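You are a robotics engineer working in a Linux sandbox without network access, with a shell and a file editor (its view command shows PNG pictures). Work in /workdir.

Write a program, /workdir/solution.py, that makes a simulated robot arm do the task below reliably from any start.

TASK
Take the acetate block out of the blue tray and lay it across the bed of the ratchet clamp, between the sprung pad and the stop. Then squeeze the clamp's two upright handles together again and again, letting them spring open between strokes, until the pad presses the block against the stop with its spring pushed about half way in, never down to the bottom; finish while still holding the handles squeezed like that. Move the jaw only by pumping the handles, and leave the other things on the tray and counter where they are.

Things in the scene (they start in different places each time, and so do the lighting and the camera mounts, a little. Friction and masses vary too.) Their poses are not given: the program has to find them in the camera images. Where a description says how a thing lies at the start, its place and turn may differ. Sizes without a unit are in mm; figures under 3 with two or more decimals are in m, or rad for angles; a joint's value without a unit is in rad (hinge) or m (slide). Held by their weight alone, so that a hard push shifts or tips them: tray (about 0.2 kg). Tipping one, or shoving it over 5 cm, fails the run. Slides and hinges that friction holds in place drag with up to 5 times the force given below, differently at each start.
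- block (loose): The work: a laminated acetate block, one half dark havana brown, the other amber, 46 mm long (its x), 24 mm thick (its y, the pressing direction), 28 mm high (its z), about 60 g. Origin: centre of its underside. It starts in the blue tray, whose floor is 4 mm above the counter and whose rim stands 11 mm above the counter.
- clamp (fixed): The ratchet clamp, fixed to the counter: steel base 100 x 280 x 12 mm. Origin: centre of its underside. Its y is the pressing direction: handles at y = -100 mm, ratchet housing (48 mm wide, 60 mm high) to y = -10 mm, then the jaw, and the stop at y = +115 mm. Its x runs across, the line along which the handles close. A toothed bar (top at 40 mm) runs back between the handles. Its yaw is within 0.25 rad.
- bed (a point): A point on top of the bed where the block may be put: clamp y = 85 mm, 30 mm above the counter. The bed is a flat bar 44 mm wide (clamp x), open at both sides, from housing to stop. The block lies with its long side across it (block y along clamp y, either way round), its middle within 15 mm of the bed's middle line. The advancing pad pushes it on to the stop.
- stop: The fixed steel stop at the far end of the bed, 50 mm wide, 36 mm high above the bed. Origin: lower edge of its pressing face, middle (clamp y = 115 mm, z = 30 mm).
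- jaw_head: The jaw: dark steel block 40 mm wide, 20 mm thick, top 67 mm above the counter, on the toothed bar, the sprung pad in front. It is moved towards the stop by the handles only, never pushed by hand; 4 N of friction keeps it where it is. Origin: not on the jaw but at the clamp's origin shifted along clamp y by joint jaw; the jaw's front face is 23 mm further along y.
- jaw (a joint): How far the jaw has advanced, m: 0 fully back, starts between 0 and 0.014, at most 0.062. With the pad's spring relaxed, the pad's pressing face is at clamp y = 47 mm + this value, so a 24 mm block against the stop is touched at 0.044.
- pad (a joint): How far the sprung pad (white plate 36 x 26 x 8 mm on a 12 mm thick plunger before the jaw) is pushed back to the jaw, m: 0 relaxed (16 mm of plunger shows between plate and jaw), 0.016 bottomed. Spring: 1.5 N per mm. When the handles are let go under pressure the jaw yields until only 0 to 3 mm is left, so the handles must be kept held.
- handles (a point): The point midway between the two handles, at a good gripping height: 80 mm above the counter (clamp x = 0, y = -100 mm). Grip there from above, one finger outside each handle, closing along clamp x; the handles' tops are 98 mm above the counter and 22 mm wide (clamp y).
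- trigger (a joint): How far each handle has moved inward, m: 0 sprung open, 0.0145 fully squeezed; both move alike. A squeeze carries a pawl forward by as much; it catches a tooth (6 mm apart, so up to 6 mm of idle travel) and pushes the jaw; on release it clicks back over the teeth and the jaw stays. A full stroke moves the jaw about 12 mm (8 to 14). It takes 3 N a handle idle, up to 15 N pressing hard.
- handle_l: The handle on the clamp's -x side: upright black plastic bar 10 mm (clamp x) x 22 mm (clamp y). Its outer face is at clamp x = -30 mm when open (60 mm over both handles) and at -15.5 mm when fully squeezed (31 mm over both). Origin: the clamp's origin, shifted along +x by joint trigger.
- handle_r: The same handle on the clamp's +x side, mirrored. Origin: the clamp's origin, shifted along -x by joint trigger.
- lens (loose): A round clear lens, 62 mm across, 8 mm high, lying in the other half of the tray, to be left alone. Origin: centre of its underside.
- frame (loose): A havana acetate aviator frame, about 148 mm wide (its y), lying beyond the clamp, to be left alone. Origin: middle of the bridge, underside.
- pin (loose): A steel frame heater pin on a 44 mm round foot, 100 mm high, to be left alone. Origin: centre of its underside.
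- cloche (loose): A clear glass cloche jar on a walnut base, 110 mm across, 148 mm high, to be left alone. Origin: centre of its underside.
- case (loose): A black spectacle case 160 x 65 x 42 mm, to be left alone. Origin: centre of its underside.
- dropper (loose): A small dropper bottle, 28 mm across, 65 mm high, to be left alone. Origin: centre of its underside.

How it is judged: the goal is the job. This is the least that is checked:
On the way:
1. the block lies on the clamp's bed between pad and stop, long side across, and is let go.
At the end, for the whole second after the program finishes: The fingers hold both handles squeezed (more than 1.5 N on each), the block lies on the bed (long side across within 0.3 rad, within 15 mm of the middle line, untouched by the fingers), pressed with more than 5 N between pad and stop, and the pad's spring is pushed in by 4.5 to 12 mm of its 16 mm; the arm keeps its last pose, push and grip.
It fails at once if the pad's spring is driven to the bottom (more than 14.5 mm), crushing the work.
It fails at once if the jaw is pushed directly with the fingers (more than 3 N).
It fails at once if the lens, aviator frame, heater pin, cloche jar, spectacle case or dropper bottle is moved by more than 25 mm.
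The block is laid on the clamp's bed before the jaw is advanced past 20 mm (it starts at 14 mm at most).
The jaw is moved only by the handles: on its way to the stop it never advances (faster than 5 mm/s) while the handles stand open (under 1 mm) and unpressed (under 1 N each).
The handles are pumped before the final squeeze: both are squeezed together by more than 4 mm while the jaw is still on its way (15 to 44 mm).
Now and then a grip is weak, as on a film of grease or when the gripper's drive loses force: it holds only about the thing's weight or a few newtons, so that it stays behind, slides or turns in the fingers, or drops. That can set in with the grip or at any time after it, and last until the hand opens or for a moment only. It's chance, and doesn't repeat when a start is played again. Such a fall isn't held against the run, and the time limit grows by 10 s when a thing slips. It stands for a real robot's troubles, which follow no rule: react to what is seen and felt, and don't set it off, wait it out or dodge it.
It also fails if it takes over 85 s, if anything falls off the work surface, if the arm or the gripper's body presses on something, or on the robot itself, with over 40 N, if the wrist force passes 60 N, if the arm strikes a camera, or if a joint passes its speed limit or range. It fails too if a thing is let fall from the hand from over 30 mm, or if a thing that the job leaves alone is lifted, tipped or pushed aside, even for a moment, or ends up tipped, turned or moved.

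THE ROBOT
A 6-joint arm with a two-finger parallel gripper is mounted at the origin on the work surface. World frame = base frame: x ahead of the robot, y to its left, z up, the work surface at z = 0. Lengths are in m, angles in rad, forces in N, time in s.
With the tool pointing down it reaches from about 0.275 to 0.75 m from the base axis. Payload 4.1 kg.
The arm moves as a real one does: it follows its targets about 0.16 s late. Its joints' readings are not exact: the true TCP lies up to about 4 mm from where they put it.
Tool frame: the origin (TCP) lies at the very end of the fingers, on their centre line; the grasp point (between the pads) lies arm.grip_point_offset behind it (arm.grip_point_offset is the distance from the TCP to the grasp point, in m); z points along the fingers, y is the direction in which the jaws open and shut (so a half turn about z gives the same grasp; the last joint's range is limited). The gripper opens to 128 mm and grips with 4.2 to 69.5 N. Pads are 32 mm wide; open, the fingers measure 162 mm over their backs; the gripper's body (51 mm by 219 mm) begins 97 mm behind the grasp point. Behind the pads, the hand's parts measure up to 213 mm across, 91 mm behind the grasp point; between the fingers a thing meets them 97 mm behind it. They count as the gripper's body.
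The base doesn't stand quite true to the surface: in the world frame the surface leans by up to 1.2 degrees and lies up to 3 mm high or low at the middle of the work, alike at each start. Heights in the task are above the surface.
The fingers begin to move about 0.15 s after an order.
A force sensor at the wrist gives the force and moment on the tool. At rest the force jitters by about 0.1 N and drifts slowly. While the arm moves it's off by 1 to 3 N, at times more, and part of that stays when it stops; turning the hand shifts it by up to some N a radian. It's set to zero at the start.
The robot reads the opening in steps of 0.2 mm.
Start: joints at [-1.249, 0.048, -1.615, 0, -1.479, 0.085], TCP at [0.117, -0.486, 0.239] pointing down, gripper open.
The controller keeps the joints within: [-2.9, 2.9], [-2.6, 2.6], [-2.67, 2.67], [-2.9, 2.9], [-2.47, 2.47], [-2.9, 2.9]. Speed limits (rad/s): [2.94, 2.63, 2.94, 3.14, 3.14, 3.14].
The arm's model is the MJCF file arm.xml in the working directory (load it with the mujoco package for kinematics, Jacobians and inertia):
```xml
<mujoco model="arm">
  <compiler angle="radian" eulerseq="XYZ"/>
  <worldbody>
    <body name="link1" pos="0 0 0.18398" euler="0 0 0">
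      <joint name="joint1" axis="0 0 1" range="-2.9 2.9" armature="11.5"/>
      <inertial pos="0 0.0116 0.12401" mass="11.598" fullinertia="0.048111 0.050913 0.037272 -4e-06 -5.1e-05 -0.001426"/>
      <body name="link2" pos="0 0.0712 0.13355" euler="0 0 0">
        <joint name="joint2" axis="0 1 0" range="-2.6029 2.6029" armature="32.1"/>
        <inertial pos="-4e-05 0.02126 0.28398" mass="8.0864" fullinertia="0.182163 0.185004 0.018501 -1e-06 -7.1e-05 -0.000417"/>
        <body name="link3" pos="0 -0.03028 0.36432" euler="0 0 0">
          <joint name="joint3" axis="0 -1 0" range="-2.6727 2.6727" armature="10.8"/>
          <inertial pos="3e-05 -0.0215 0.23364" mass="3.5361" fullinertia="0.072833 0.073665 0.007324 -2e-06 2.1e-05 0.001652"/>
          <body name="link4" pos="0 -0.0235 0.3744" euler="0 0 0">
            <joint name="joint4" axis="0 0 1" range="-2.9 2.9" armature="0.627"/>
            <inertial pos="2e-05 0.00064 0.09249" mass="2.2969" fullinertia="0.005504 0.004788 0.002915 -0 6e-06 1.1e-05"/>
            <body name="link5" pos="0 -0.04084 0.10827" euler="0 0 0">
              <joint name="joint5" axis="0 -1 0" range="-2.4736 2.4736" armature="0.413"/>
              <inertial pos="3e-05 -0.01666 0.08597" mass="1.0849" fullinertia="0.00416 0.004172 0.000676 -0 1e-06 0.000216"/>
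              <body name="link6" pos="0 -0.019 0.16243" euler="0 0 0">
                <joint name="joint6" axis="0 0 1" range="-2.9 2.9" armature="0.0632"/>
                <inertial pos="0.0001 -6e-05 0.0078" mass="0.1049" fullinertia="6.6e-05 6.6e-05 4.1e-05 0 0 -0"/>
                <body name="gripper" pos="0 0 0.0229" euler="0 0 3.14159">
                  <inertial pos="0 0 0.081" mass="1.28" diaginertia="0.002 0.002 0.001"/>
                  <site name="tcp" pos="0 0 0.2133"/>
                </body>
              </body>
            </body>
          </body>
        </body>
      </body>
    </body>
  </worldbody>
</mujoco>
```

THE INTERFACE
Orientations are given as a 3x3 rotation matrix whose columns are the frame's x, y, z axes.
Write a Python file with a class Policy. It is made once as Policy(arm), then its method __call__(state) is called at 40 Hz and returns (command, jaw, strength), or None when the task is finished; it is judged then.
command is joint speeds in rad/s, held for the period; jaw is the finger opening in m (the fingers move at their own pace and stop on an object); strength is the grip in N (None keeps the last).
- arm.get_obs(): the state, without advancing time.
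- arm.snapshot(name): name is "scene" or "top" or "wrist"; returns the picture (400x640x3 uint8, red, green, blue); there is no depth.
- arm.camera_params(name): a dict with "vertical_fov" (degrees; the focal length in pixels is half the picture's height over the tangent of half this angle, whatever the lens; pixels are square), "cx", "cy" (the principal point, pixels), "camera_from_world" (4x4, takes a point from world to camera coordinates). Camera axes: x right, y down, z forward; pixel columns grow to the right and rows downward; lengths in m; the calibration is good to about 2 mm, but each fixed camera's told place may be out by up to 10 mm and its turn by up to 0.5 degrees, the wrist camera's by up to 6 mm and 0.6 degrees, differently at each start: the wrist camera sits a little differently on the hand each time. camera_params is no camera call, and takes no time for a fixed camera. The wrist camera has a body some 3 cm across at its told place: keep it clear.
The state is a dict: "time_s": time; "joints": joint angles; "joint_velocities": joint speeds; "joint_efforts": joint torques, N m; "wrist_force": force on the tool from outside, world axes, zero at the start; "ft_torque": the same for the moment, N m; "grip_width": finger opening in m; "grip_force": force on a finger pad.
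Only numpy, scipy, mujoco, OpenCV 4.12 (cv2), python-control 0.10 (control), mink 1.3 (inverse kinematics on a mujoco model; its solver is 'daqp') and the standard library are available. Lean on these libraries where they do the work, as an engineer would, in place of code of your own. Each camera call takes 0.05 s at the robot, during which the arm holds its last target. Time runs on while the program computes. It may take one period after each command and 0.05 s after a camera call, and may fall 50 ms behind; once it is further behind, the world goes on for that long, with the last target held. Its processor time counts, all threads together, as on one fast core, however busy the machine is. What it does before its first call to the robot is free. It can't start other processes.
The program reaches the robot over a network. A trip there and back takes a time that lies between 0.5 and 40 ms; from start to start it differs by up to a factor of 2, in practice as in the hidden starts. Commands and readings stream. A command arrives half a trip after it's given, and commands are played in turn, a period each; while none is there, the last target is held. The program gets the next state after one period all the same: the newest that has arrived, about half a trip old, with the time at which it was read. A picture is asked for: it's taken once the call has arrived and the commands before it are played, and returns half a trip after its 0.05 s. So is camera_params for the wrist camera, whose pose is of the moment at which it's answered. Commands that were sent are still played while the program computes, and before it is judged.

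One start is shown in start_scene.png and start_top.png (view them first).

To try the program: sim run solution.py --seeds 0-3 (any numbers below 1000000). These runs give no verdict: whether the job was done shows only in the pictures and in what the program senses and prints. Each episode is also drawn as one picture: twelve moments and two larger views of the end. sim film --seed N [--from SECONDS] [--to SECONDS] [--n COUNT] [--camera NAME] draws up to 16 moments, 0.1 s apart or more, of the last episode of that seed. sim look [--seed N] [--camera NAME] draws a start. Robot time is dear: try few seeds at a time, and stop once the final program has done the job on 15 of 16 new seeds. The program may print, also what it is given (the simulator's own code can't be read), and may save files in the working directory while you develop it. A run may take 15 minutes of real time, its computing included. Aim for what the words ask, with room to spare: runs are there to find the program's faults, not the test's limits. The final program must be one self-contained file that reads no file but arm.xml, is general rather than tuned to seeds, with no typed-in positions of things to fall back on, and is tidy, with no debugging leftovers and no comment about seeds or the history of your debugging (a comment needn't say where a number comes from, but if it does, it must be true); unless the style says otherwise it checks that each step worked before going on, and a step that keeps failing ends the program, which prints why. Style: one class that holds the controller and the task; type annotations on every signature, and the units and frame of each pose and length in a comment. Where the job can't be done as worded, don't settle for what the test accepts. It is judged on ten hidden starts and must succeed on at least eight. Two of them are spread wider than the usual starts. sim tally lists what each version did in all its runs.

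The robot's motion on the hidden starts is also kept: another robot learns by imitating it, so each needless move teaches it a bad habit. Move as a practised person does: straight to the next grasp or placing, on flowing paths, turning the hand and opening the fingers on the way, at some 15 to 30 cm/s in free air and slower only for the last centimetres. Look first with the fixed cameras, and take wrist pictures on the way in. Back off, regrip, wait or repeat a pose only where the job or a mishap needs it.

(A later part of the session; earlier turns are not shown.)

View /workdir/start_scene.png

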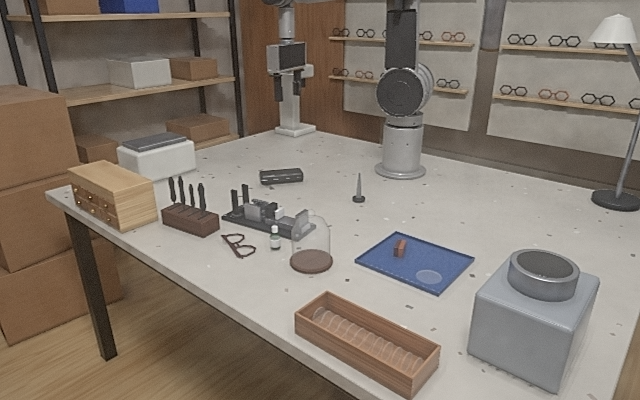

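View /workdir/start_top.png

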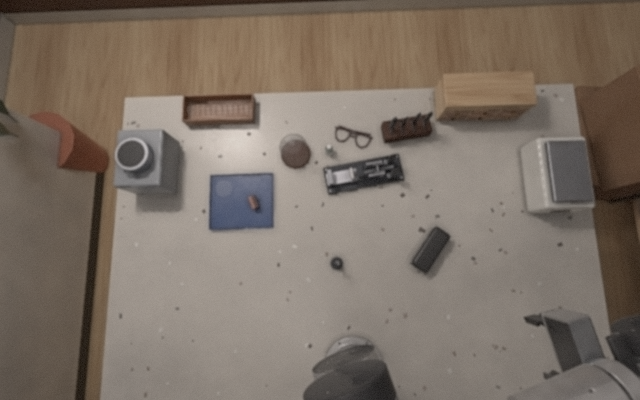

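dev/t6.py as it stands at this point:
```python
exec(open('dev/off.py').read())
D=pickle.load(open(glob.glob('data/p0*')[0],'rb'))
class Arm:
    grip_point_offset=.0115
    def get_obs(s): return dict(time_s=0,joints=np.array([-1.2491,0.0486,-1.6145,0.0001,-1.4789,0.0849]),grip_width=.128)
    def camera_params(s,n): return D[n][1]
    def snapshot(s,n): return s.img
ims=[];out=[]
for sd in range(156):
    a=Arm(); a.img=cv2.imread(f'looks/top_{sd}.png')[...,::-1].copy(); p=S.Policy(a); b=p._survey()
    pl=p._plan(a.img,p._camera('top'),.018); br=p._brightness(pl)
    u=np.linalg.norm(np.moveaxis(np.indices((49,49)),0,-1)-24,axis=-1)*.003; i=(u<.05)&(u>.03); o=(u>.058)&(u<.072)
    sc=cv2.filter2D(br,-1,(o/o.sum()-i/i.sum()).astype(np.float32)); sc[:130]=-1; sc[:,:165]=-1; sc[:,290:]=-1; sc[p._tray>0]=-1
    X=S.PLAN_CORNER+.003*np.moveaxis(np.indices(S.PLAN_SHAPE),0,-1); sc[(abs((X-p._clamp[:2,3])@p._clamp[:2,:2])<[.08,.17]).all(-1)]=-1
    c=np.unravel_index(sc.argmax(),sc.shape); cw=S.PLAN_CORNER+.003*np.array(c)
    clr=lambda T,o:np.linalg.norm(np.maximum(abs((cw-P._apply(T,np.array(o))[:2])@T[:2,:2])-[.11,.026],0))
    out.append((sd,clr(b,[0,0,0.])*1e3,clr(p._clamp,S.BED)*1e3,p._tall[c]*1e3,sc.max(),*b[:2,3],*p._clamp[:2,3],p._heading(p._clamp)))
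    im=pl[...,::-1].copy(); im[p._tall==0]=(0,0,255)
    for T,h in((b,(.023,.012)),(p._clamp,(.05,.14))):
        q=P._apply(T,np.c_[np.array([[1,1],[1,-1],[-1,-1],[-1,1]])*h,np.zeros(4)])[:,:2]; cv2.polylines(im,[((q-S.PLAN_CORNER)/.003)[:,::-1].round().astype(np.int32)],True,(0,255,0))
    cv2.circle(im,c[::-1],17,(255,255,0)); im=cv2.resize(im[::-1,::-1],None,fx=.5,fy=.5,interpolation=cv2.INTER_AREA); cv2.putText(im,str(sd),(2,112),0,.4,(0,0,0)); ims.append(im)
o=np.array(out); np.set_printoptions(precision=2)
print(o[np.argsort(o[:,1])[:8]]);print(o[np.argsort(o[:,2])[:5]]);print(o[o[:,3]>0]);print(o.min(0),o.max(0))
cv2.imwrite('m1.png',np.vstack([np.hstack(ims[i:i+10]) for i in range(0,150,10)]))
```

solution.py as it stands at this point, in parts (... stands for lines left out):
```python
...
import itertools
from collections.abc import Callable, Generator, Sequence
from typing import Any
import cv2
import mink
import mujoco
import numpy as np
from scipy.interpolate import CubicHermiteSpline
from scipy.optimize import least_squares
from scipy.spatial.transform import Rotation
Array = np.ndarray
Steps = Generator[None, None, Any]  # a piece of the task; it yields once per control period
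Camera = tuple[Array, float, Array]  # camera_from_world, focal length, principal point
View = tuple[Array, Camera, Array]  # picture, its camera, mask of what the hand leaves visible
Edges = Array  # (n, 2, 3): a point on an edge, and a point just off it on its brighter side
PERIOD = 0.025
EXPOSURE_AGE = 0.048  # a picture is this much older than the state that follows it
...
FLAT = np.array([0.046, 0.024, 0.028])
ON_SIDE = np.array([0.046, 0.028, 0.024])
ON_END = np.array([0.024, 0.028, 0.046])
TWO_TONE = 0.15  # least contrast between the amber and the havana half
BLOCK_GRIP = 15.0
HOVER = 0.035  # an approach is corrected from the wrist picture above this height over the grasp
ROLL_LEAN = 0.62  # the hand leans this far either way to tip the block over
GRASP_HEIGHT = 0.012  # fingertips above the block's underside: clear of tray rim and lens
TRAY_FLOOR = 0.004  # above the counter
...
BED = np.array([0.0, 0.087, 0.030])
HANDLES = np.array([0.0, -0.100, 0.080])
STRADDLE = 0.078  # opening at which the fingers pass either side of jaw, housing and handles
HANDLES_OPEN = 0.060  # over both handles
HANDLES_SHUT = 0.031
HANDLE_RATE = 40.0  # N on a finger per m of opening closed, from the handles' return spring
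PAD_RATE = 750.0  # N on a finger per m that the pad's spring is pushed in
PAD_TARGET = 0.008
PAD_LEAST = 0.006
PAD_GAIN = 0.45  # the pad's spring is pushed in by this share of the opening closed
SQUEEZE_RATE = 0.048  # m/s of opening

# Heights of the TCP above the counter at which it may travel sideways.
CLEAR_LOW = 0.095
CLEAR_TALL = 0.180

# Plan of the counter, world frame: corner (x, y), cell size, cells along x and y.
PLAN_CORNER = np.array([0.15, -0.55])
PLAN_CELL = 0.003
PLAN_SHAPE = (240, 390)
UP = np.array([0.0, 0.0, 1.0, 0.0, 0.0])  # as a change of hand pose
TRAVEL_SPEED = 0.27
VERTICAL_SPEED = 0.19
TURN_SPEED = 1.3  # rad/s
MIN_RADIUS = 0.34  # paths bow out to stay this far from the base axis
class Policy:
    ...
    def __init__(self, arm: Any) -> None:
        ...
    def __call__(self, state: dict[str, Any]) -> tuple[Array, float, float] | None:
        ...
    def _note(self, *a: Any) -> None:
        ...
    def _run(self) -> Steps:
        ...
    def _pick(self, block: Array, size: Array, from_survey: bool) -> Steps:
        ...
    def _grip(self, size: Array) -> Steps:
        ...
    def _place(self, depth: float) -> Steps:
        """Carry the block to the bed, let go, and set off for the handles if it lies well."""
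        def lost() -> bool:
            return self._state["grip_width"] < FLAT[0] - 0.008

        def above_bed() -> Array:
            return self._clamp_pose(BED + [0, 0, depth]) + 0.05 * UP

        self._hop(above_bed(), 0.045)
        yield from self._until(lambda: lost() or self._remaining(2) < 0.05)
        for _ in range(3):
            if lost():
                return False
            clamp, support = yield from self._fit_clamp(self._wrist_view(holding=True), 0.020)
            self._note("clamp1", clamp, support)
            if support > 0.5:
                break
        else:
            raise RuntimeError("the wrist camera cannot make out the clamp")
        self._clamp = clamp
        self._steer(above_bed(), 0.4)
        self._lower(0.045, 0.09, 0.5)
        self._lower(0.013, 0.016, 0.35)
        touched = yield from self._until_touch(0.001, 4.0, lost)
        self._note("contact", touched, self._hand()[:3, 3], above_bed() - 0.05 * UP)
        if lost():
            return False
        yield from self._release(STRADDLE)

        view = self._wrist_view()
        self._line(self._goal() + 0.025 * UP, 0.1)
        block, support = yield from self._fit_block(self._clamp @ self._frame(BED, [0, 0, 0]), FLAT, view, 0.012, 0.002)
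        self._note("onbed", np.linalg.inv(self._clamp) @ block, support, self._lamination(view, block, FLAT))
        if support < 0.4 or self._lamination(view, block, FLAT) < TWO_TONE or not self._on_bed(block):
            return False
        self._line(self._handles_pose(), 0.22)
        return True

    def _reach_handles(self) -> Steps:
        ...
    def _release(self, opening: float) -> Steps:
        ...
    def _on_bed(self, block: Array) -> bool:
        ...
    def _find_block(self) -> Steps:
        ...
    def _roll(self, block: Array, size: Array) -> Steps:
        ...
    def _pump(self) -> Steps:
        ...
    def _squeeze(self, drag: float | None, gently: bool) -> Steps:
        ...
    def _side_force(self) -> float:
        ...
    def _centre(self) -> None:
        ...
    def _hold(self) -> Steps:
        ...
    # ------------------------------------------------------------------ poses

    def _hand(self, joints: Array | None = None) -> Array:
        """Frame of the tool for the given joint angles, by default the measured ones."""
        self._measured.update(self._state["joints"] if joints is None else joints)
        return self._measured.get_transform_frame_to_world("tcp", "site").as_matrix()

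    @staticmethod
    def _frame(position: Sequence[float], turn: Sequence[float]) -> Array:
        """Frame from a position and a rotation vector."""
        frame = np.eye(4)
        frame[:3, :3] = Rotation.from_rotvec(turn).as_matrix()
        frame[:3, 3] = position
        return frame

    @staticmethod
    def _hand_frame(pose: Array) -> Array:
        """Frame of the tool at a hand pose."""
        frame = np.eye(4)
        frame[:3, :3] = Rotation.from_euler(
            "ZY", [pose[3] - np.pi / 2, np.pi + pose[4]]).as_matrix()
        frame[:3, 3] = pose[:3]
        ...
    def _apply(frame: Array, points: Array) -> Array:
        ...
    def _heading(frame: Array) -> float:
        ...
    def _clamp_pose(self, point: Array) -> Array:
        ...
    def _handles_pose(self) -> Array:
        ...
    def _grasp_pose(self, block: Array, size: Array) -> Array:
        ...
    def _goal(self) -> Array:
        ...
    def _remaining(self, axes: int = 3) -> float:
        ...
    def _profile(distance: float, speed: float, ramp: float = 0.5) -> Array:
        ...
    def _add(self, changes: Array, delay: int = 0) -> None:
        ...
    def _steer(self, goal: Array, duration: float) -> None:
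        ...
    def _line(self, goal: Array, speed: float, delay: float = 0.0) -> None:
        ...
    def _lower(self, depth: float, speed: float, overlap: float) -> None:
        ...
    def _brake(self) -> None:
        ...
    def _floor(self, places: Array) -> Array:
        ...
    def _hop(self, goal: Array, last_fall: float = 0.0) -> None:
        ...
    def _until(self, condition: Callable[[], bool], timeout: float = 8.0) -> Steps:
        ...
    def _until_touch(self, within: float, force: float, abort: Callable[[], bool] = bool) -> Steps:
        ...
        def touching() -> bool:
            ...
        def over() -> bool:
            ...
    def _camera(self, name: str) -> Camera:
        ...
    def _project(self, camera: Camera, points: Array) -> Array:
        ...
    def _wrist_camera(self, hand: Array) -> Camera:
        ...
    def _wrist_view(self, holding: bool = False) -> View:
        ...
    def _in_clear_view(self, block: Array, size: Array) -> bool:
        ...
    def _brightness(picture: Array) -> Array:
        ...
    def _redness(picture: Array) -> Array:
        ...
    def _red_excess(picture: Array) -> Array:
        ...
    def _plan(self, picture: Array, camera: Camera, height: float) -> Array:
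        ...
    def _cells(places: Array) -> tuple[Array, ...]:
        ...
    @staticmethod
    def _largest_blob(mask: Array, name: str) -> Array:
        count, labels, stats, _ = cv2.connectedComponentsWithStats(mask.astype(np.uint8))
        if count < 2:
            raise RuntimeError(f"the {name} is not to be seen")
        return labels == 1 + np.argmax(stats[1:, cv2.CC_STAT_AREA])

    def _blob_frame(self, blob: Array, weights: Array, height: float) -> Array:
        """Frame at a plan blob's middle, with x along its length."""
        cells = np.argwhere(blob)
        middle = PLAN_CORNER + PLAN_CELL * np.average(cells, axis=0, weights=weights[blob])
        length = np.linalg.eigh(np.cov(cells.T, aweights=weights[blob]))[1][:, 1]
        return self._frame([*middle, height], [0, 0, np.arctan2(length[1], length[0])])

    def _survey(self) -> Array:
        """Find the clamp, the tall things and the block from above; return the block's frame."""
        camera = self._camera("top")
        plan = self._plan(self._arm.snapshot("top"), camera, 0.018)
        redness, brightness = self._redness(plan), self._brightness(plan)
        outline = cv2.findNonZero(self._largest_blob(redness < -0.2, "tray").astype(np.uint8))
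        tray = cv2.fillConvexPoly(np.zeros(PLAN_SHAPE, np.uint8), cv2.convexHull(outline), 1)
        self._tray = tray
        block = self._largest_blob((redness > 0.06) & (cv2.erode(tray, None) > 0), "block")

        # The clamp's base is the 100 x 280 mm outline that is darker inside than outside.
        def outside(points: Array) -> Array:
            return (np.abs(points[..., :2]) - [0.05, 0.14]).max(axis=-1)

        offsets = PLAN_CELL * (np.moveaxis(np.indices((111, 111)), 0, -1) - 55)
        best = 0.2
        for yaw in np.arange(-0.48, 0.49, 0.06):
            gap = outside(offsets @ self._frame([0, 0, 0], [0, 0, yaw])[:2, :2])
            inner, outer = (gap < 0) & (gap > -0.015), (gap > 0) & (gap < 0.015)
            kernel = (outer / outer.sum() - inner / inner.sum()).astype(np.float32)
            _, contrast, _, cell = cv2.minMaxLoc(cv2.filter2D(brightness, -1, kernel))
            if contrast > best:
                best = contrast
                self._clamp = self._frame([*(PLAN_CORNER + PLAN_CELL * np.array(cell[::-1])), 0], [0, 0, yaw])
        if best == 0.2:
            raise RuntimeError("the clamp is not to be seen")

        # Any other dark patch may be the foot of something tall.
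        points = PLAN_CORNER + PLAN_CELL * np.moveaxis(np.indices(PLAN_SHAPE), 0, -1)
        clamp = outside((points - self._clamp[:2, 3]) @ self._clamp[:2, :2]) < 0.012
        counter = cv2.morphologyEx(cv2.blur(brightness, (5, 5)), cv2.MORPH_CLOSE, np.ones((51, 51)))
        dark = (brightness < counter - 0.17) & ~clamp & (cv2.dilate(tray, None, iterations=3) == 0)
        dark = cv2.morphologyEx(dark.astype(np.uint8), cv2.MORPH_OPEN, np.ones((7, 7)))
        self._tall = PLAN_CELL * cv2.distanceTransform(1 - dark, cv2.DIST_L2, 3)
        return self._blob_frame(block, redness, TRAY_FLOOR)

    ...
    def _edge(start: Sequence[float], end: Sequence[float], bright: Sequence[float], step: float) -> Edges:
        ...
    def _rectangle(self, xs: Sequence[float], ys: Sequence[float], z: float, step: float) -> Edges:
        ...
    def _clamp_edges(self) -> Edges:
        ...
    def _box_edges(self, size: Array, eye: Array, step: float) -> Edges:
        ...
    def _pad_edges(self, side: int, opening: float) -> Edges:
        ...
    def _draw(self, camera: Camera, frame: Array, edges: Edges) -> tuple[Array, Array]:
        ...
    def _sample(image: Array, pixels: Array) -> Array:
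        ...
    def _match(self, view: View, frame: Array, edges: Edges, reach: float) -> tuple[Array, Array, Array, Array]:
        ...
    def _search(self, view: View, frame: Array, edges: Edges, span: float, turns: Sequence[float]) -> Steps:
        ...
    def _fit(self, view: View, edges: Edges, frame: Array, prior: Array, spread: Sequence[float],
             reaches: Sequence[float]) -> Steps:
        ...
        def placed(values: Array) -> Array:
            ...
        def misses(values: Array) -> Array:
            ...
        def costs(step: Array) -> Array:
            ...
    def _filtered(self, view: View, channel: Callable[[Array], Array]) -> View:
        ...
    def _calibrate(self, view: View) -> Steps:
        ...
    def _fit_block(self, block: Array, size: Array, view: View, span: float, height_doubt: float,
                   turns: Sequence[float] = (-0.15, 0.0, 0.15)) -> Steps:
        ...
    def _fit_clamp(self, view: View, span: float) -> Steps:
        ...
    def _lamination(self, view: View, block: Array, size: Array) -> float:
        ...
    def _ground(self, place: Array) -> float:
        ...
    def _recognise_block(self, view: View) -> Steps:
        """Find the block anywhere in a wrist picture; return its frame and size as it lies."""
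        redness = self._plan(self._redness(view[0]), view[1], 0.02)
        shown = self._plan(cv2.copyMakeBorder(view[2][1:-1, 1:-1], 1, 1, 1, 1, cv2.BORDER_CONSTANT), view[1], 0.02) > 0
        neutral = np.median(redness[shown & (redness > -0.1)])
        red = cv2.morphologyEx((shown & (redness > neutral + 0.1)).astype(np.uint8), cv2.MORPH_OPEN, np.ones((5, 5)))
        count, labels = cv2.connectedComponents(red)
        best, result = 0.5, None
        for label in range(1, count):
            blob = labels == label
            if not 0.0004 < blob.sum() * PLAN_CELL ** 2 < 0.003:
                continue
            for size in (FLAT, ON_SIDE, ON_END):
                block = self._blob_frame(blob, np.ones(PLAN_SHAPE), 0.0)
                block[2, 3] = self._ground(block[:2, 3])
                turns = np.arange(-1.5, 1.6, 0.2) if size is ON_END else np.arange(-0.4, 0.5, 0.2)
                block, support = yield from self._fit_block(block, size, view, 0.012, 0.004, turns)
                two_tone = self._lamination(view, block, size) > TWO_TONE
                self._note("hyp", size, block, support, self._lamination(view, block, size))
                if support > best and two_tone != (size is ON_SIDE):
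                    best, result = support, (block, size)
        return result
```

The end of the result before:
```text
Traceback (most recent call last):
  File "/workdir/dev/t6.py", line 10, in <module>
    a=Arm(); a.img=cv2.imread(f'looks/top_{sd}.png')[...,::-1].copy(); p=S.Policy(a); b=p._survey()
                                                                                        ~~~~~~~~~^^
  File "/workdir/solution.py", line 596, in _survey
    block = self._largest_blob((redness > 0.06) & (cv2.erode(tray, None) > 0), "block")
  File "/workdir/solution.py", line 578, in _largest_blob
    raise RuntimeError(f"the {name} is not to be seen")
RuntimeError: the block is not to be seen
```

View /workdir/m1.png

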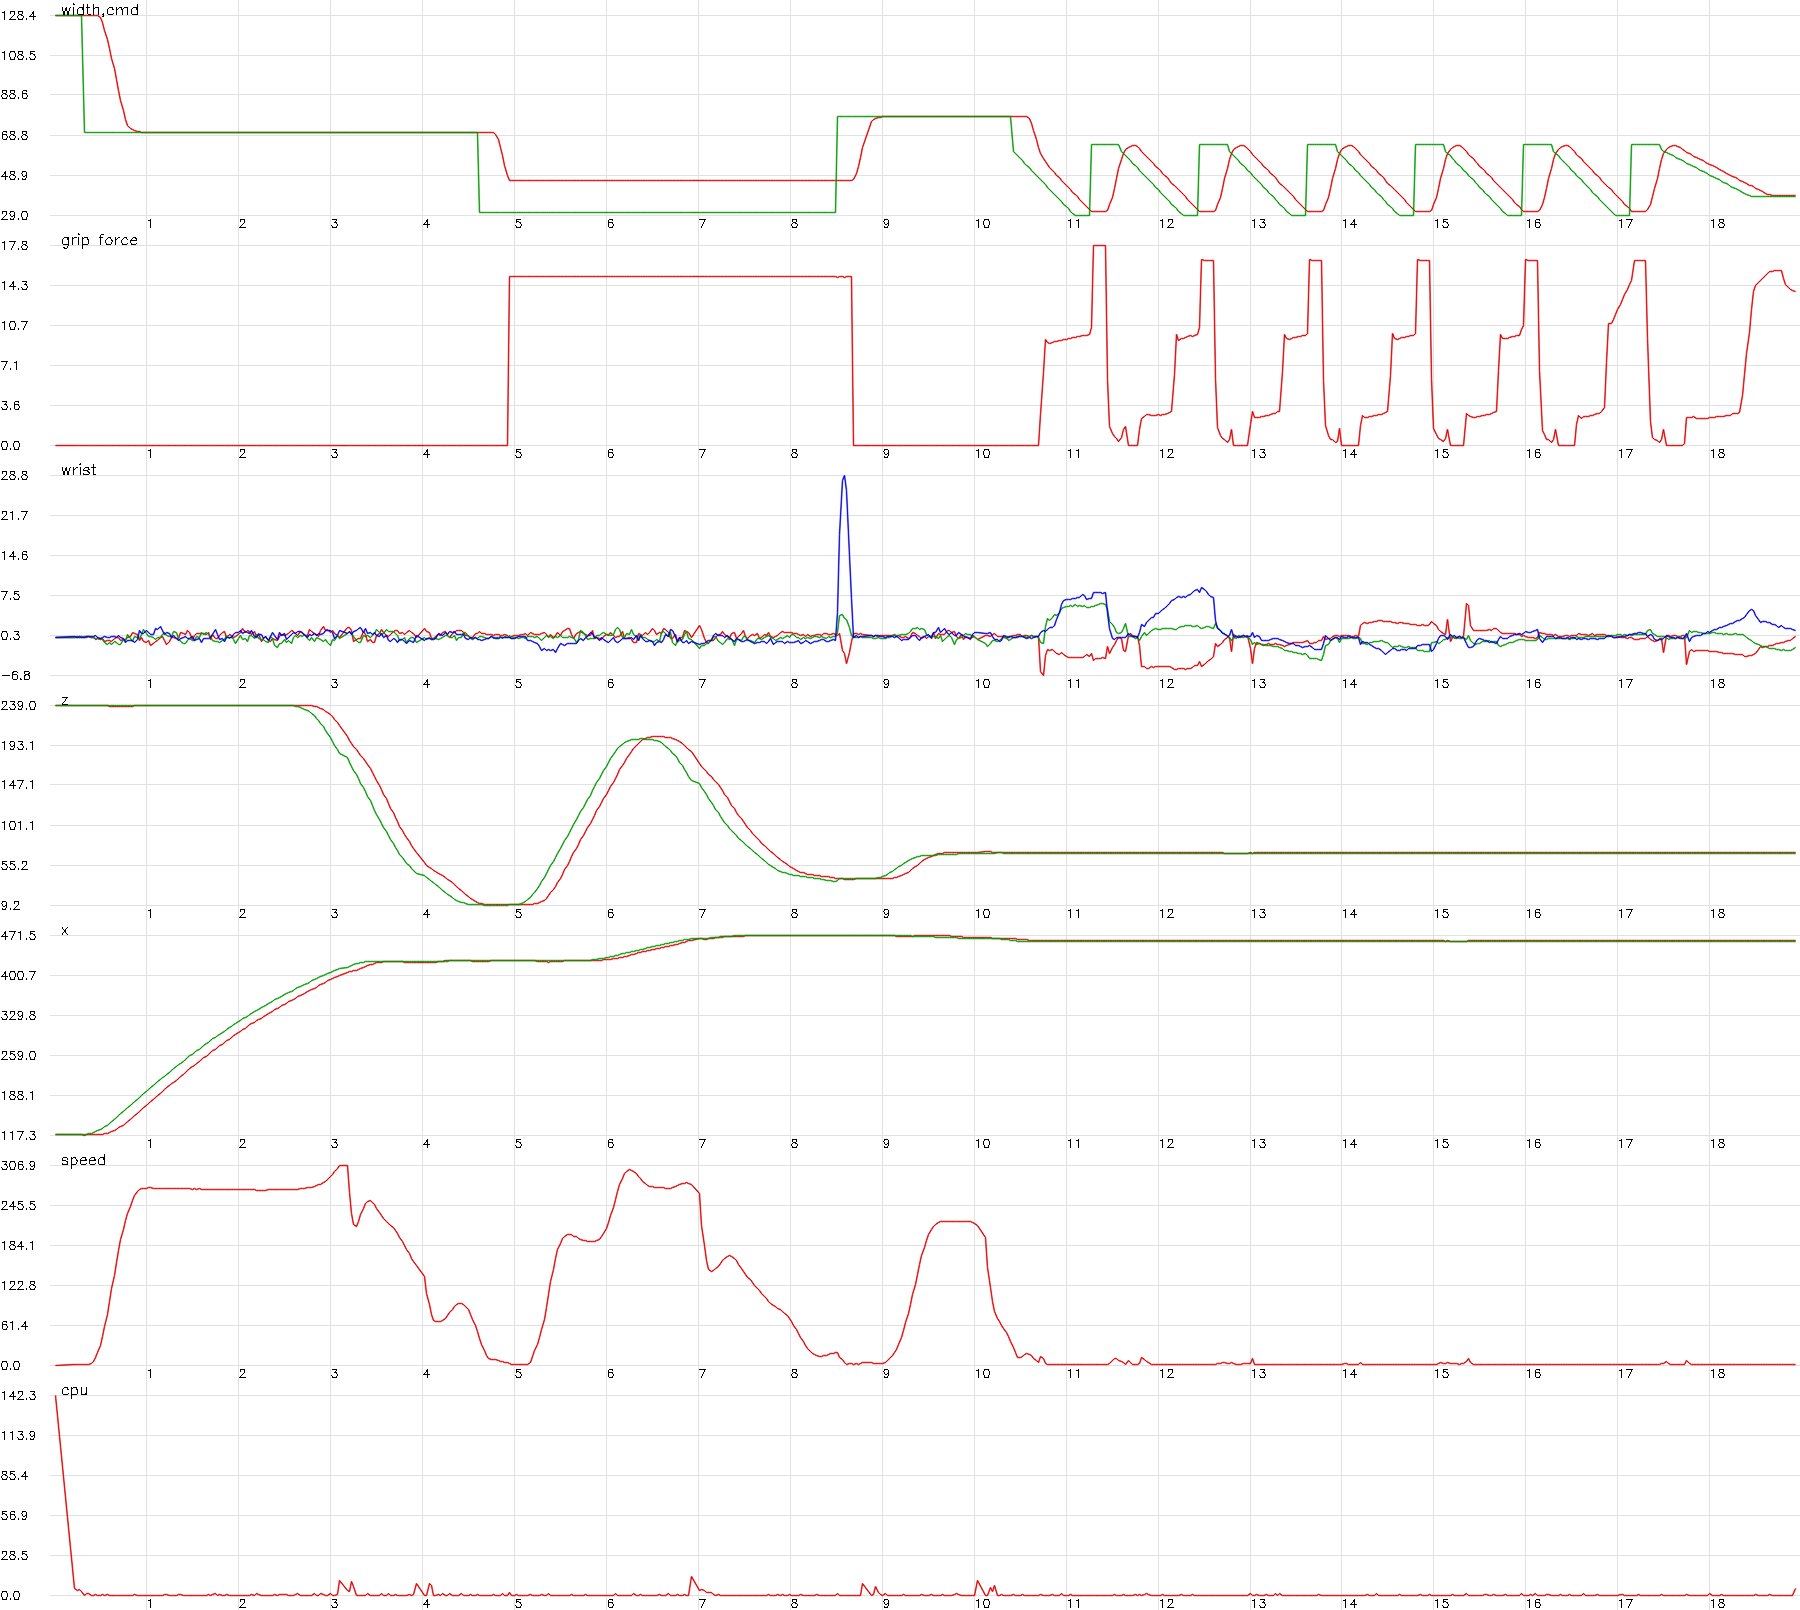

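```bash
cd /workdir; cat > dev/t7.py <<'E'
exec(open('dev/t6.py').read().split('ims=[]')[0])
R=[]
for sd in range(156):
    a=Arm(); a.img=cv2.imread(f'looks/top_{sd}.png')[...,::-1].copy(); p=S.Policy(a)
    r=p._redness(p._plan(a.img,p._camera('top'),.018)); t=p._largest_blob(r<-.2,''); 
    try: p._survey(); ok=1
    except RuntimeError: ok=0
    R.append((sd,ok,t.sum(),np.median(r[t])*100,np.median(r)*100))
R=np.array(R); o=np.argsort(-R[:,3]); print(R[R[:,1]==0],R[o[:6]],R[np.argsort(R[:,2])[:6]],R.min(0),R.max(0),sep='\n')
ids=list(dict.fromkeys([*R[R[:,1]==0][:,0],*R[np.argsort(R[:,2])[:6],0],*R[o,0]]))[:6]
cv2.imwrite('m1.png',np.vstack([np.hstack([cv2.imread(f'looks/top_{int(i)}.png') for i in ids[k:k+3]]) for k in (0,3)]))
E
python dev/t7.py
```

View /workdir/m1.png

```text
[[ 71.    0.  307.  -21.3  11.1]]
[[  71.     0.   307.   -21.3   11.1]
 [ 151.     1.  1347.   -22.    11.9]
 [ 138.     1.  2032.   -22.7   12. ]
 [  13.     1.  1928.   -23.7    9.9]
 [  96.     1.  2705.   -23.9   11.5]
 [  34.     1.  3311.   -24.9   11.2]]
[[  71.     0.   307.   -21.3   11.1]
 [ 151.     1.  1347.   -22.    11.9]
 [  13.     1.  1928.   -23.7    9.9]
 [ 138.     1.  2032.   -22.7   12. ]
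 [  78.     1.  2254.   -25.9   11. ]
 [  96.     1.  2705.   -23.9   11.5]]
[  0.    0.  307.  -50.6   7.8]
[ 155.     1.  4648.   -21.3   15.8]
```

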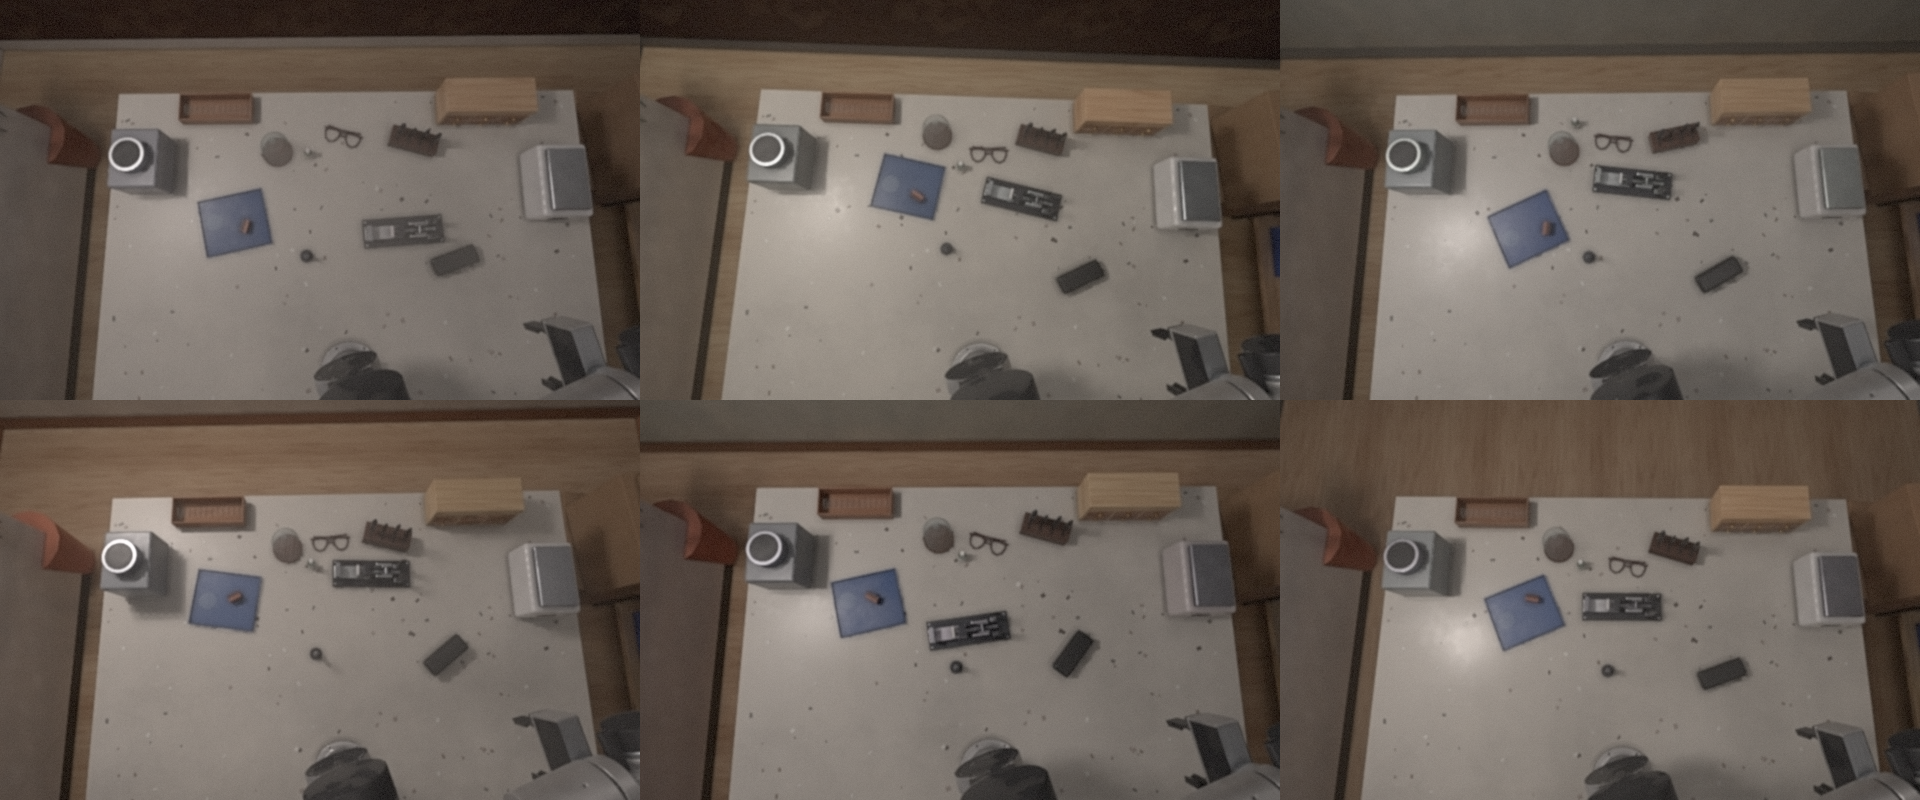

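```bash
cd /workdir; cat > dev/edit3.py <<'E'
exec(open('dev/ed.py').read())
between("        redness, brightness = self._redness(plan)","        # The clamp's base",'''        redness, brightness = cv2.GaussianBlur(self._redness(plan), (0, 0), 1), self._brightness(plan)

        # The tray is the largest patch bluer than the counter, the block the reddest spot in it.
        count, labels, stats, _ = cv2.connectedComponentsWithStats(
            (redness < np.median(redness) - 0.16).astype(np.uint8))
        areas = stats[1:, cv2.CC_STAT_AREA] * PLAN_CELL ** 2
        if count < 2 or areas.max() < 0.015:
            raise RuntimeError("the tray is not to be seen")
        blue = labels == 1 + np.argmax(areas)
        tray = cv2.fillConvexPoly(self._tray, cv2.convexHull(cv2.findNonZero(blue.astype(np.uint8))), 1)
        redder = (redness - np.median(redness[blue])) * cv2.erode(tray, None, iterations=2)
        if redder.max() < 0.2:
            raise RuntimeError("the block is not to be seen in the tray")
        labels = cv2.connectedComponents((redder > 0.5 * redder.max()).astype(np.uint8))[1]
        block = labels == labels.flat[redder.argmax()]

''')
between("    @staticmethod\n    def _largest_blob","    def _blob_frame","")
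rep("self._blob_frame(block, redness, TRAY_FLOOR)","self._blob_frame(block, TRAY_FLOOR)")
rep("blob: Array, weights: Array, height","blob: Array, height")
rep("np.average(cells, axis=0, weights=weights[blob])","cells.mean(axis=0)")
rep("np.cov(cells.T, aweights=weights[blob])","np.cov(cells.T)")
rep("self._blob_frame(blob, np.ones(PLAN_SHAPE), 0.0)","self._blob_frame(blob, 0.0)")
rep('''        self._lower(0.045, 0.09, 0.5)
        self._lower(0.013, 0.016, 0.35)
        touched = yield from self._until_touch(0.001, 4.0, lost)
''','''        self._lower(0.046, 0.09, 0.5)
        self._lower(0.010, 0.010, 0.35)
        touched = yield from self._until_touch(0.001, 3.0, lost)
''')
save()
E
python dev/edit3.py; python dev/t6.py
```

View /workdir/m1.png

```text
[[101.    52.62 378.23   0.     0.38   0.71   0.14   0.51  -0.23   0.  ]
 [ 54.    58.44 279.88   0.     0.33   0.65   0.2    0.52  -0.09   0.06]
 [142.    58.55 263.29   0.     0.31   0.68   0.24   0.55  -0.11   0.24]
 [ 69.    68.7  338.79   0.     0.29   0.66   0.2    0.46  -0.12   0.18]
 [116.    75.04 191.81   0.     0.28   0.67   0.25   0.61  -0.03   0.24]
 [108.    78.37 264.93   0.     0.51   0.55   0.17   0.54  -0.18  -0.12]
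 [  2.    78.7  400.77   0.     0.49   0.61   0.21   0.46  -0.19  -0.24]
 [ 42.    79.29 316.09   0.     0.32   0.65   0.24   0.62  -0.17   0.06]]
[[ 74.   179.98  72.61   0.     0.56   0.49   0.14   0.68  -0.01   0.06]
 [147.   210.08  79.19   0.     0.4    0.42   0.2    0.62   0.02   0.12]
 [ 32.   126.25 100.61   0.     0.41   0.67   0.24   0.49  -0.08  -0.06]
 [ 23.   266.21 103.07  16.81   0.2    0.65   0.27   0.55  -0.16  -0.24]
 [111.   271.24 107.66   0.     0.37   0.51   0.35   0.59  -0.01  -0.18]]
[[ 23.   266.21 103.07  16.81   0.2    0.65   0.27   0.55  -0.16  -0.24]
 [ 48.   136.37 122.13  14.33   0.18   0.65   0.16   0.57  -0.17   0.06]]
[ 0.   52.62 72.61  0.    0.18  0.36  0.09  0.43 -0.23 -0.3 ] [155.   348.43 400.77  16.81   0.56   0.71   0.44   0.71   0.04   0.24]
```

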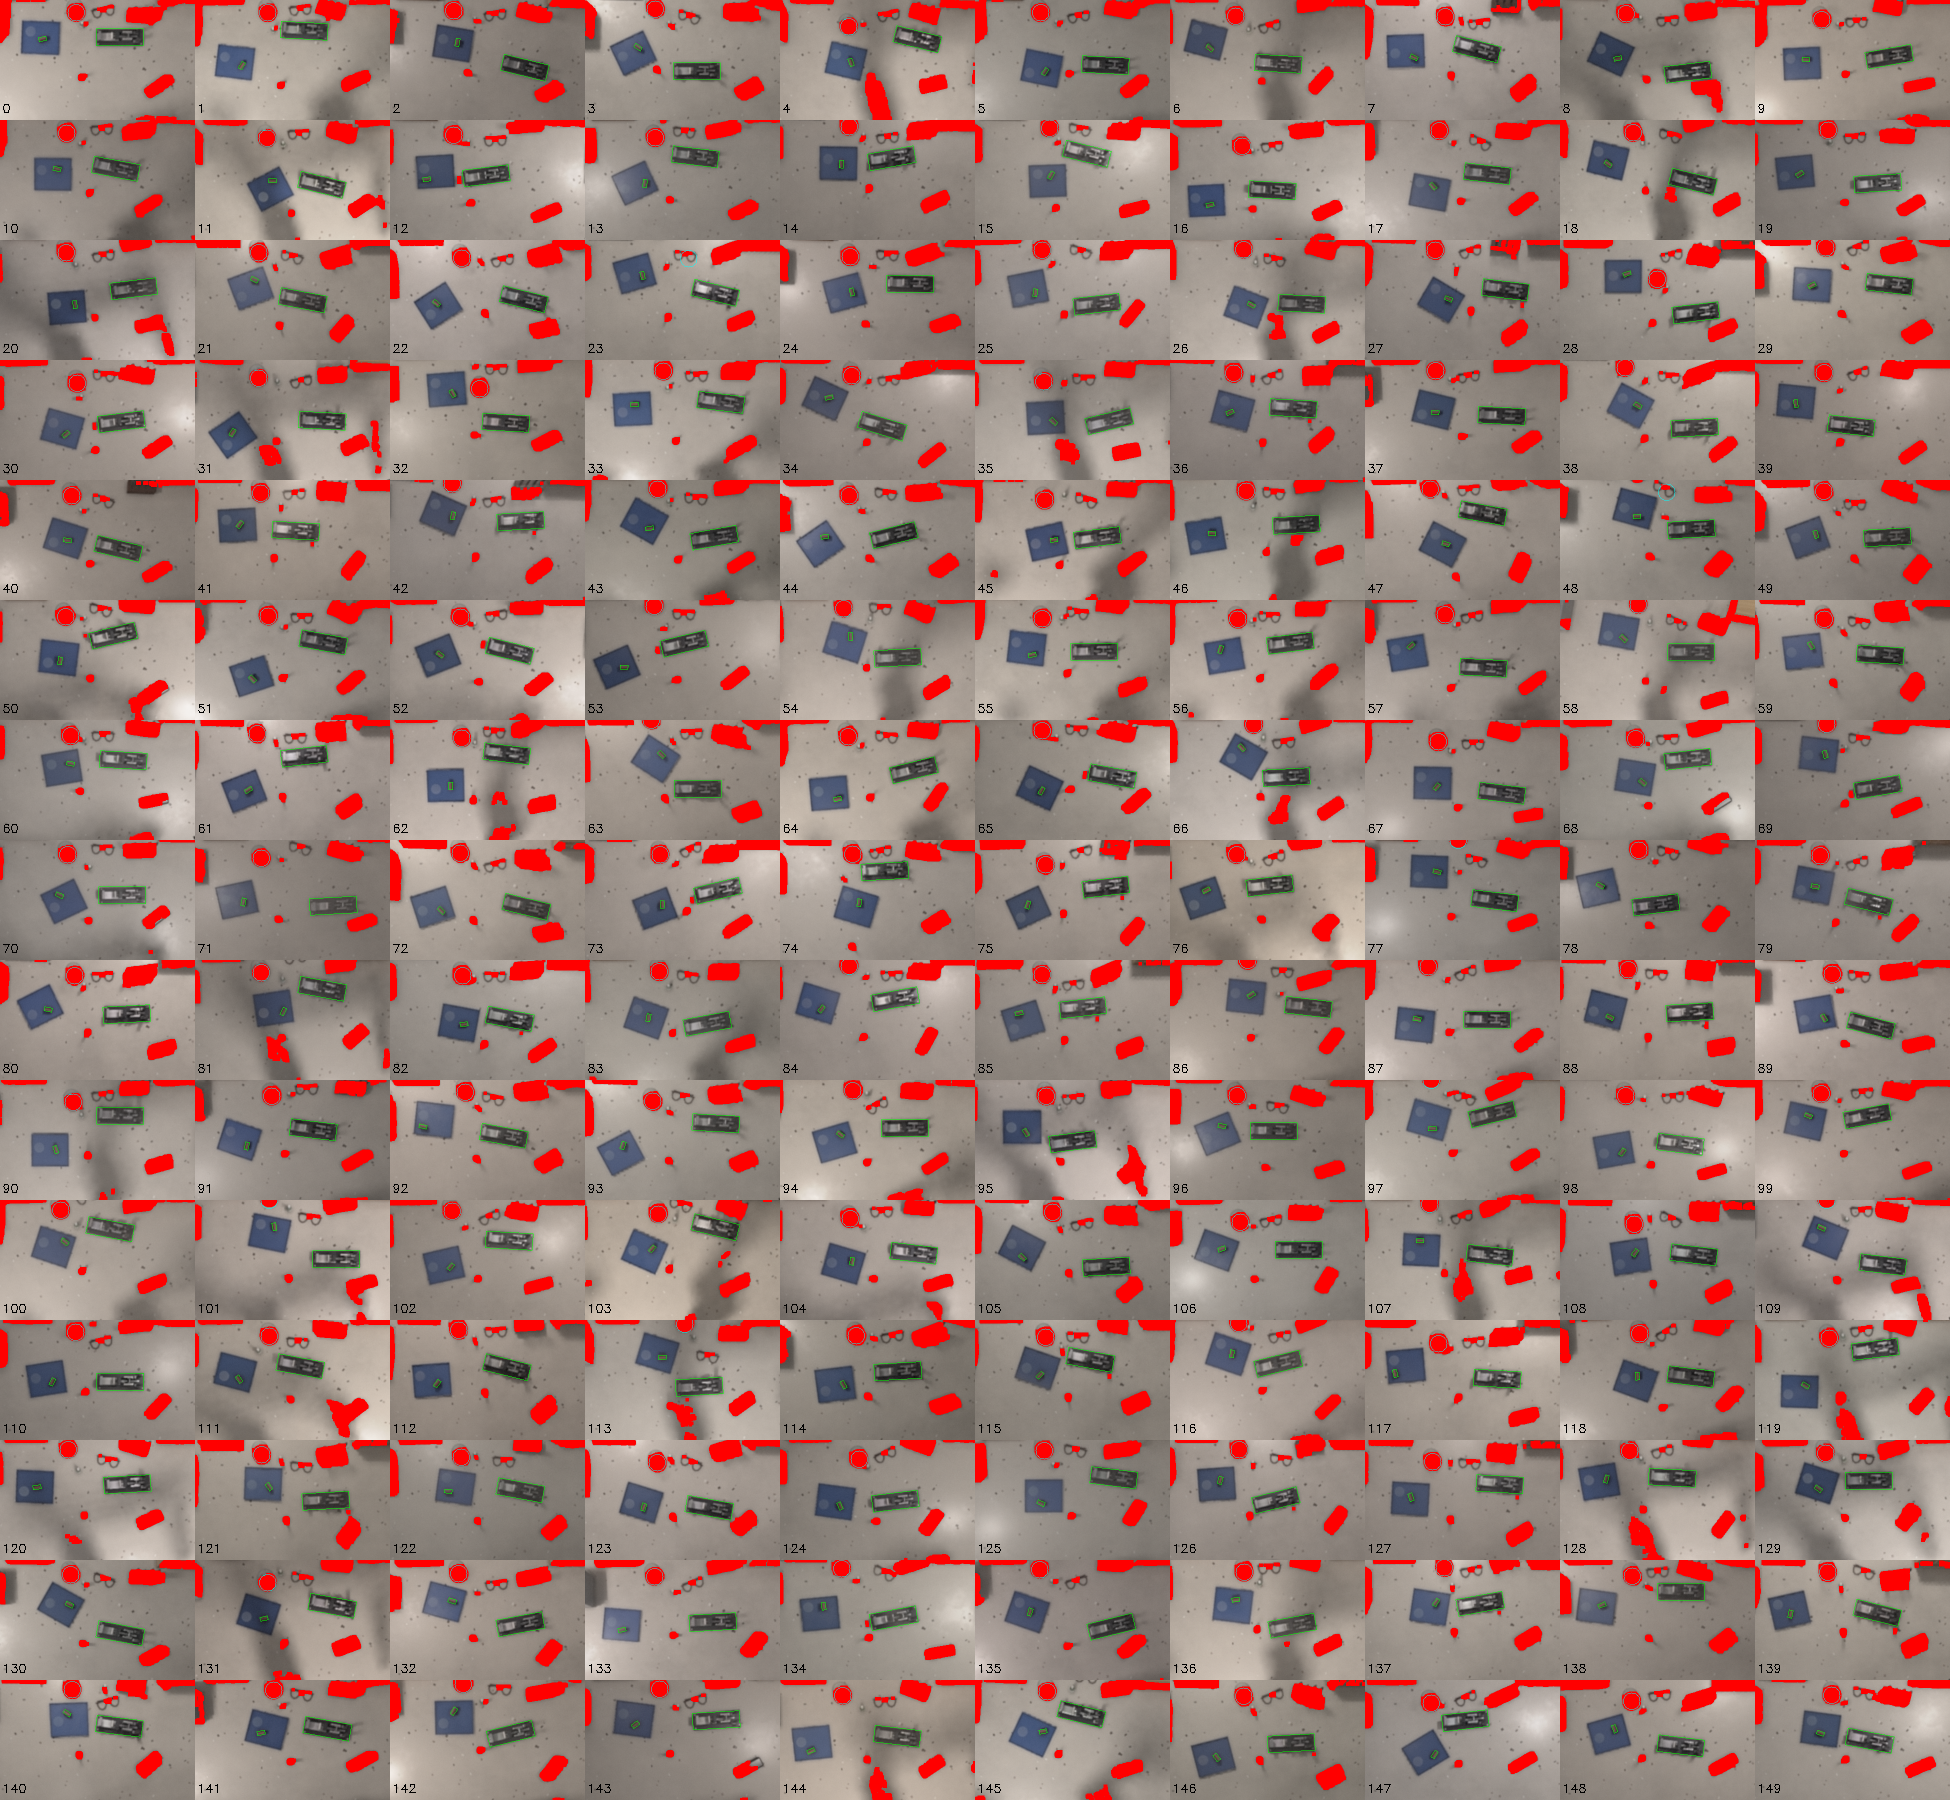

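```bash
cd /workdir; sed -i 's/^CLEAR_LOW = 0.095/CLEAR_LOW = 0.120/' solution.py; cat solution.py dev/logger.py > dev/run.py; for s in 71 15 101 12 16 32; do sim run dev/run.py --seeds $s-$s | grep -v 'stroke.* 0.000[0-9] \|stroke.* 0.0 ' ; done
```

```text
seed 71: ran (18.67 s)
  peaks (forces smoothed over 0.04 s; joint_speed as a share of its limit): {'wrist_N': 22.63, 'joint_speed': 0.29}
  printed:
    0.25 calib [-0.4  2.6  0.1 -3.1  0.5  1.1] 1.0
    3.93 block1 [ 483.9  355.9   -1.1   -0.1   -0.4 2906.5] 1.0
    4.50 block2 [ 485.1  356.3   -2.7   -0.3   -0.9 2899.8] 0.9643
    5.30 gripped True 0.046 15.015
    7.89 clamp1 [ 463.6 -196.8   -1.3  -16.1   -5.5   78.4] 0.949
    9.32 contact True [ 0.457  -0.1095  0.0396] [ 0.4565 -0.1094  0.0398 -3.0631  0.    ]
    9.78 onbed [ 1.1 87.4 31.   0.5  0.9  4.2] 0.9762 0.3168
    11.05 clamp2 [ 461.9 -195.8   -1.6  -21.5   -8.    79. ] 0.9737
    15.55 stroke 6.4571 0.0067 0.0309 12.59
    17.00 stroke 6.4571 0.0076 0.0401 12.9459
    17.30 hold 0.0401 0.0396 13.0327 0.0514
    17.37 final [ 461.9 -195.8   -1.6  -21.5   -8.    79. ] 0.0396 13.0331
    data/r11_19072.pkl
seed 71 drawn, picture: /workdir/pics/film_11_71.png
1 run
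seed 15: ran (15.86 s)
  peaks (forces smoothed over 0.04 s; joint_speed as a share of its limit): {'wrist_N': 18.52, 'joint_speed': 0.33}
  printed:
    0.24 calib [-5.2  1.  -4.1 -5.1 -4.2 -0.4] 1.0
    3.50 block1 [ 518.4  184.1    0.    -0.4   -0.5 2631.7] 0.9881
    3.98 block2 [ 516.8  181.4   -1.    -0.8   -1.1 2622.5] 0.9881
    4.78 gripped True 0.046 15.0111
    6.42 clamp1 [ 656.5  -35.5   -1.4   -3.8  -12.2 -232.2] 0.575
    7.79 contact True [0.6766 0.0495 0.0417] [ 0.676   0.0494  0.0409 -3.3738  0.    ]
    8.26 onbed [ 0.8 87.  32.  -0.1  0.   3.5] 0.8095 0.31
    9.53 clamp2 [ 653.   -39.5    1.8    3.9  -17.7 -220.7] 0.812
    13.05 stroke 4.9587 0.0017 0.0309 11.5913
    14.20 stroke 4.9587 0.0076 0.0404 11.4107
    14.50 hold 0.0404 0.0399 11.56 -0.4972
    14.56 final [ 653.   -39.5    1.8    3.9  -17.7 -220.7] 0.0399 11.56
    data/r12_19982.pkl
seed 15 drawn, picture: /workdir/pics/film_12_15.png
1 run
seed 101: ran (17.02 s)
  peaks (forces smoothed over 0.04 s; joint_speed as a share of its limit): {'wrist_N': 20.14, 'joint_speed': 0.26}
  printed:
    0.25 calib [ 0.1  3.6 -1.9 -4.2 -1.1 -5.2] 0.9432
    3.91 block1 [  675.    169.6     2.3     0.3     0.1 -2953.6] 0.9697
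    4.29 block2 [  675.4   169.5     3.     -0.7     0.4 -2958.3] 1.0
    5.19 gripped True 0.046 15.0063
    7.33 clamp1 [ 494.8 -208.7    0.5   -9.4   -6.4   24.9] 0.84
    8.82 contact True [ 0.4926 -0.1215  0.0408] [ 0.4924 -0.1214  0.042  -3.1166  0.    ]
    9.28 onbed [ 0.6 74.5 29.4 -0.   1.1 10.1] 0.6145 0.2908
    10.54 clamp2 [ 493.2 -207.9    0.4  -10.6  -10.8   25.4] 0.9244
    13.89 stroke 7.2524 0.0066 0.0309 13.2917
    15.37 stroke 7.2524 0.0076 0.0399 13.7491
    15.67 hold 0.0399 0.0394 13.8352 -1.5232
    15.72 final [ 493.2 -207.9    0.4  -10.6  -10.8   25.4] 0.0394 13.8332
    data/r13_21202.pkl
seed 101 drawn, picture: /workdir/pics/film_13_101.png
1 run
seed 12: ran (20.97 s)
  peaks (forces smoothed over 0.04 s; joint_speed as a share of its limit): {'wrist_N': 12.33, 'joint_speed': 0.3}
  printed:
    0.26 calib [-0.6  0.1 -4.4 -2.9 -3.   0.9] 1.0
    4.03 block1 [ 498.1  397.9    7.2    1.     0.3 1711.2] 0.5952
    4.67 block2 [ 497.6  398.1   -1.8    0.7    0.9 1695.8] 0.9643
    5.52 gripped True 0.046 15.0071
    7.58 clamp1 [532.4  32.2  -0.9  -7.9 -12.8 170. ] 0.8716
    9.18 contact True [0.5174 0.1182 0.0403] [ 0.5171  0.1182  0.0411 -2.9716  0.    ]
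    9.64 onbed [ 0.3 87.3 29.1  0.4  1.   1.2] 0.869 0.3439
    10.91 clamp2 [531.2  31.   -1.3 -13.1 -17.8 174.4] 0.9912
    16.63 stroke 7.7138 0.0012 0.0309 9.9644
    17.81 stroke 7.7138 0.0065 0.0309 13.7017
    19.31 stroke 7.7138 0.0076 0.0396 14.1968
    19.61 hold 0.0396 0.0392 14.321 2.0851
    19.67 final [531.2  31.   -1.3 -13.1 -17.8 174.4] 0.0392 14.3183
    data/r14_22112.pkl
seed 12 drawn, picture: /workdir/pics/film_14_12.png
1 run
seed 16: ran (21.58 s, 0.06 s of it while the program computed)
  peaks (forces smoothed over 0.04 s; joint_speed as a share of its limit): {'wrist_N': 10.62, 'joint_speed': 0.29}
  printed:
    0.31 calib [-1.3  4.5 -2.6 -4.8 -0.1  2.7] 1.0
    4.22 block1 [ 369.5  412.6   -5.1    0.1    0.2 1832.2] 0.8095
    4.67 block2 [ 370.4  412.1   -3.8   -0.2    0.1 1829.6] 0.9524
    5.54 gripped True 0.046 15.0082
    7.81 clamp1 [453.   20.   -2.3 -10.8 -12.3 -81.8] 0.9739
    9.86 contact False [0.4598 0.1072 0.034 ] [ 0.4596  0.1072  0.0392 -3.2233  0.    ]
    10.32 onbed [ 0.  88.3 28.5  0.1  1.2  8.6] 0.7869 0.3109
    11.59 clamp2 [452.1  20.9  -2.5 -12.2 -14.2 -67.2] 0.9748
    17.27 stroke 8.7581 0.001 0.0309 10.8806
    18.44 stroke 8.7581 0.0065 0.0309 14.6523
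    19.92 stroke 8.7581 0.0077 0.0394 15.3444
    20.22 hold 0.0394 0.0387 13.9037 -0.5549
    20.28 final [452.1  20.9  -2.5 -12.2 -14.2 -67.2] 0.0387 13.8527
    data/r15_23022.pkl
seed 16 drawn, picture: /workdir/pics/film_15_16.png
1 run
seed 32: ran (20.5 s)
  peaks (forces smoothed over 0.04 s; joint_speed as a share of its limit): {'wrist_N': 26.32, 'joint_speed': 0.27}
  printed:
    0.25 calib [-0.9  1.  -2.9 -3.3 -2.3  5.4] 1.0
    4.11 block1 [  642.7   250.8    -0.6    -0.4     0.1 -2656.4] 0.8452
    4.64 block2 [  643.1   245.4     0.1    -1.6     0.  -2661.4] 0.881
    5.42 gripped True 0.046 14.9977
    7.60 clamp1 [462.2 -77.3 -10.8   8.2  -1.6 -90. ] 0.514
    8.57 contact True [0.4696 0.0089 0.0377] [ 0.4699  0.009   0.0326 -3.2316  0.    ]
    9.04 onbed [ 0.5 89.5 33.8  0.2  0.6  0.4] 0.5714 0.2339
    10.31 clamp2 [463.6 -76.4  -3.1   2.9 -11.9 -84.3] 0.7182
    16.18 stroke 8.7403 0.001 0.0309 11.0014
    17.36 stroke 8.7403 0.0065 0.0309 14.655
    18.83 stroke 8.7403 0.0077 0.0394 15.332
    19.13 hold 0.0394 0.0387 13.9373 -0.521
    19.20 final [463.6 -76.4  -3.1   2.9 -11.9 -84.3] 0.0387 13.8943
    data/r16_23939.pkl
seed 32 drawn, picture: /workdir/pics/film_16_32.png
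1 run
```

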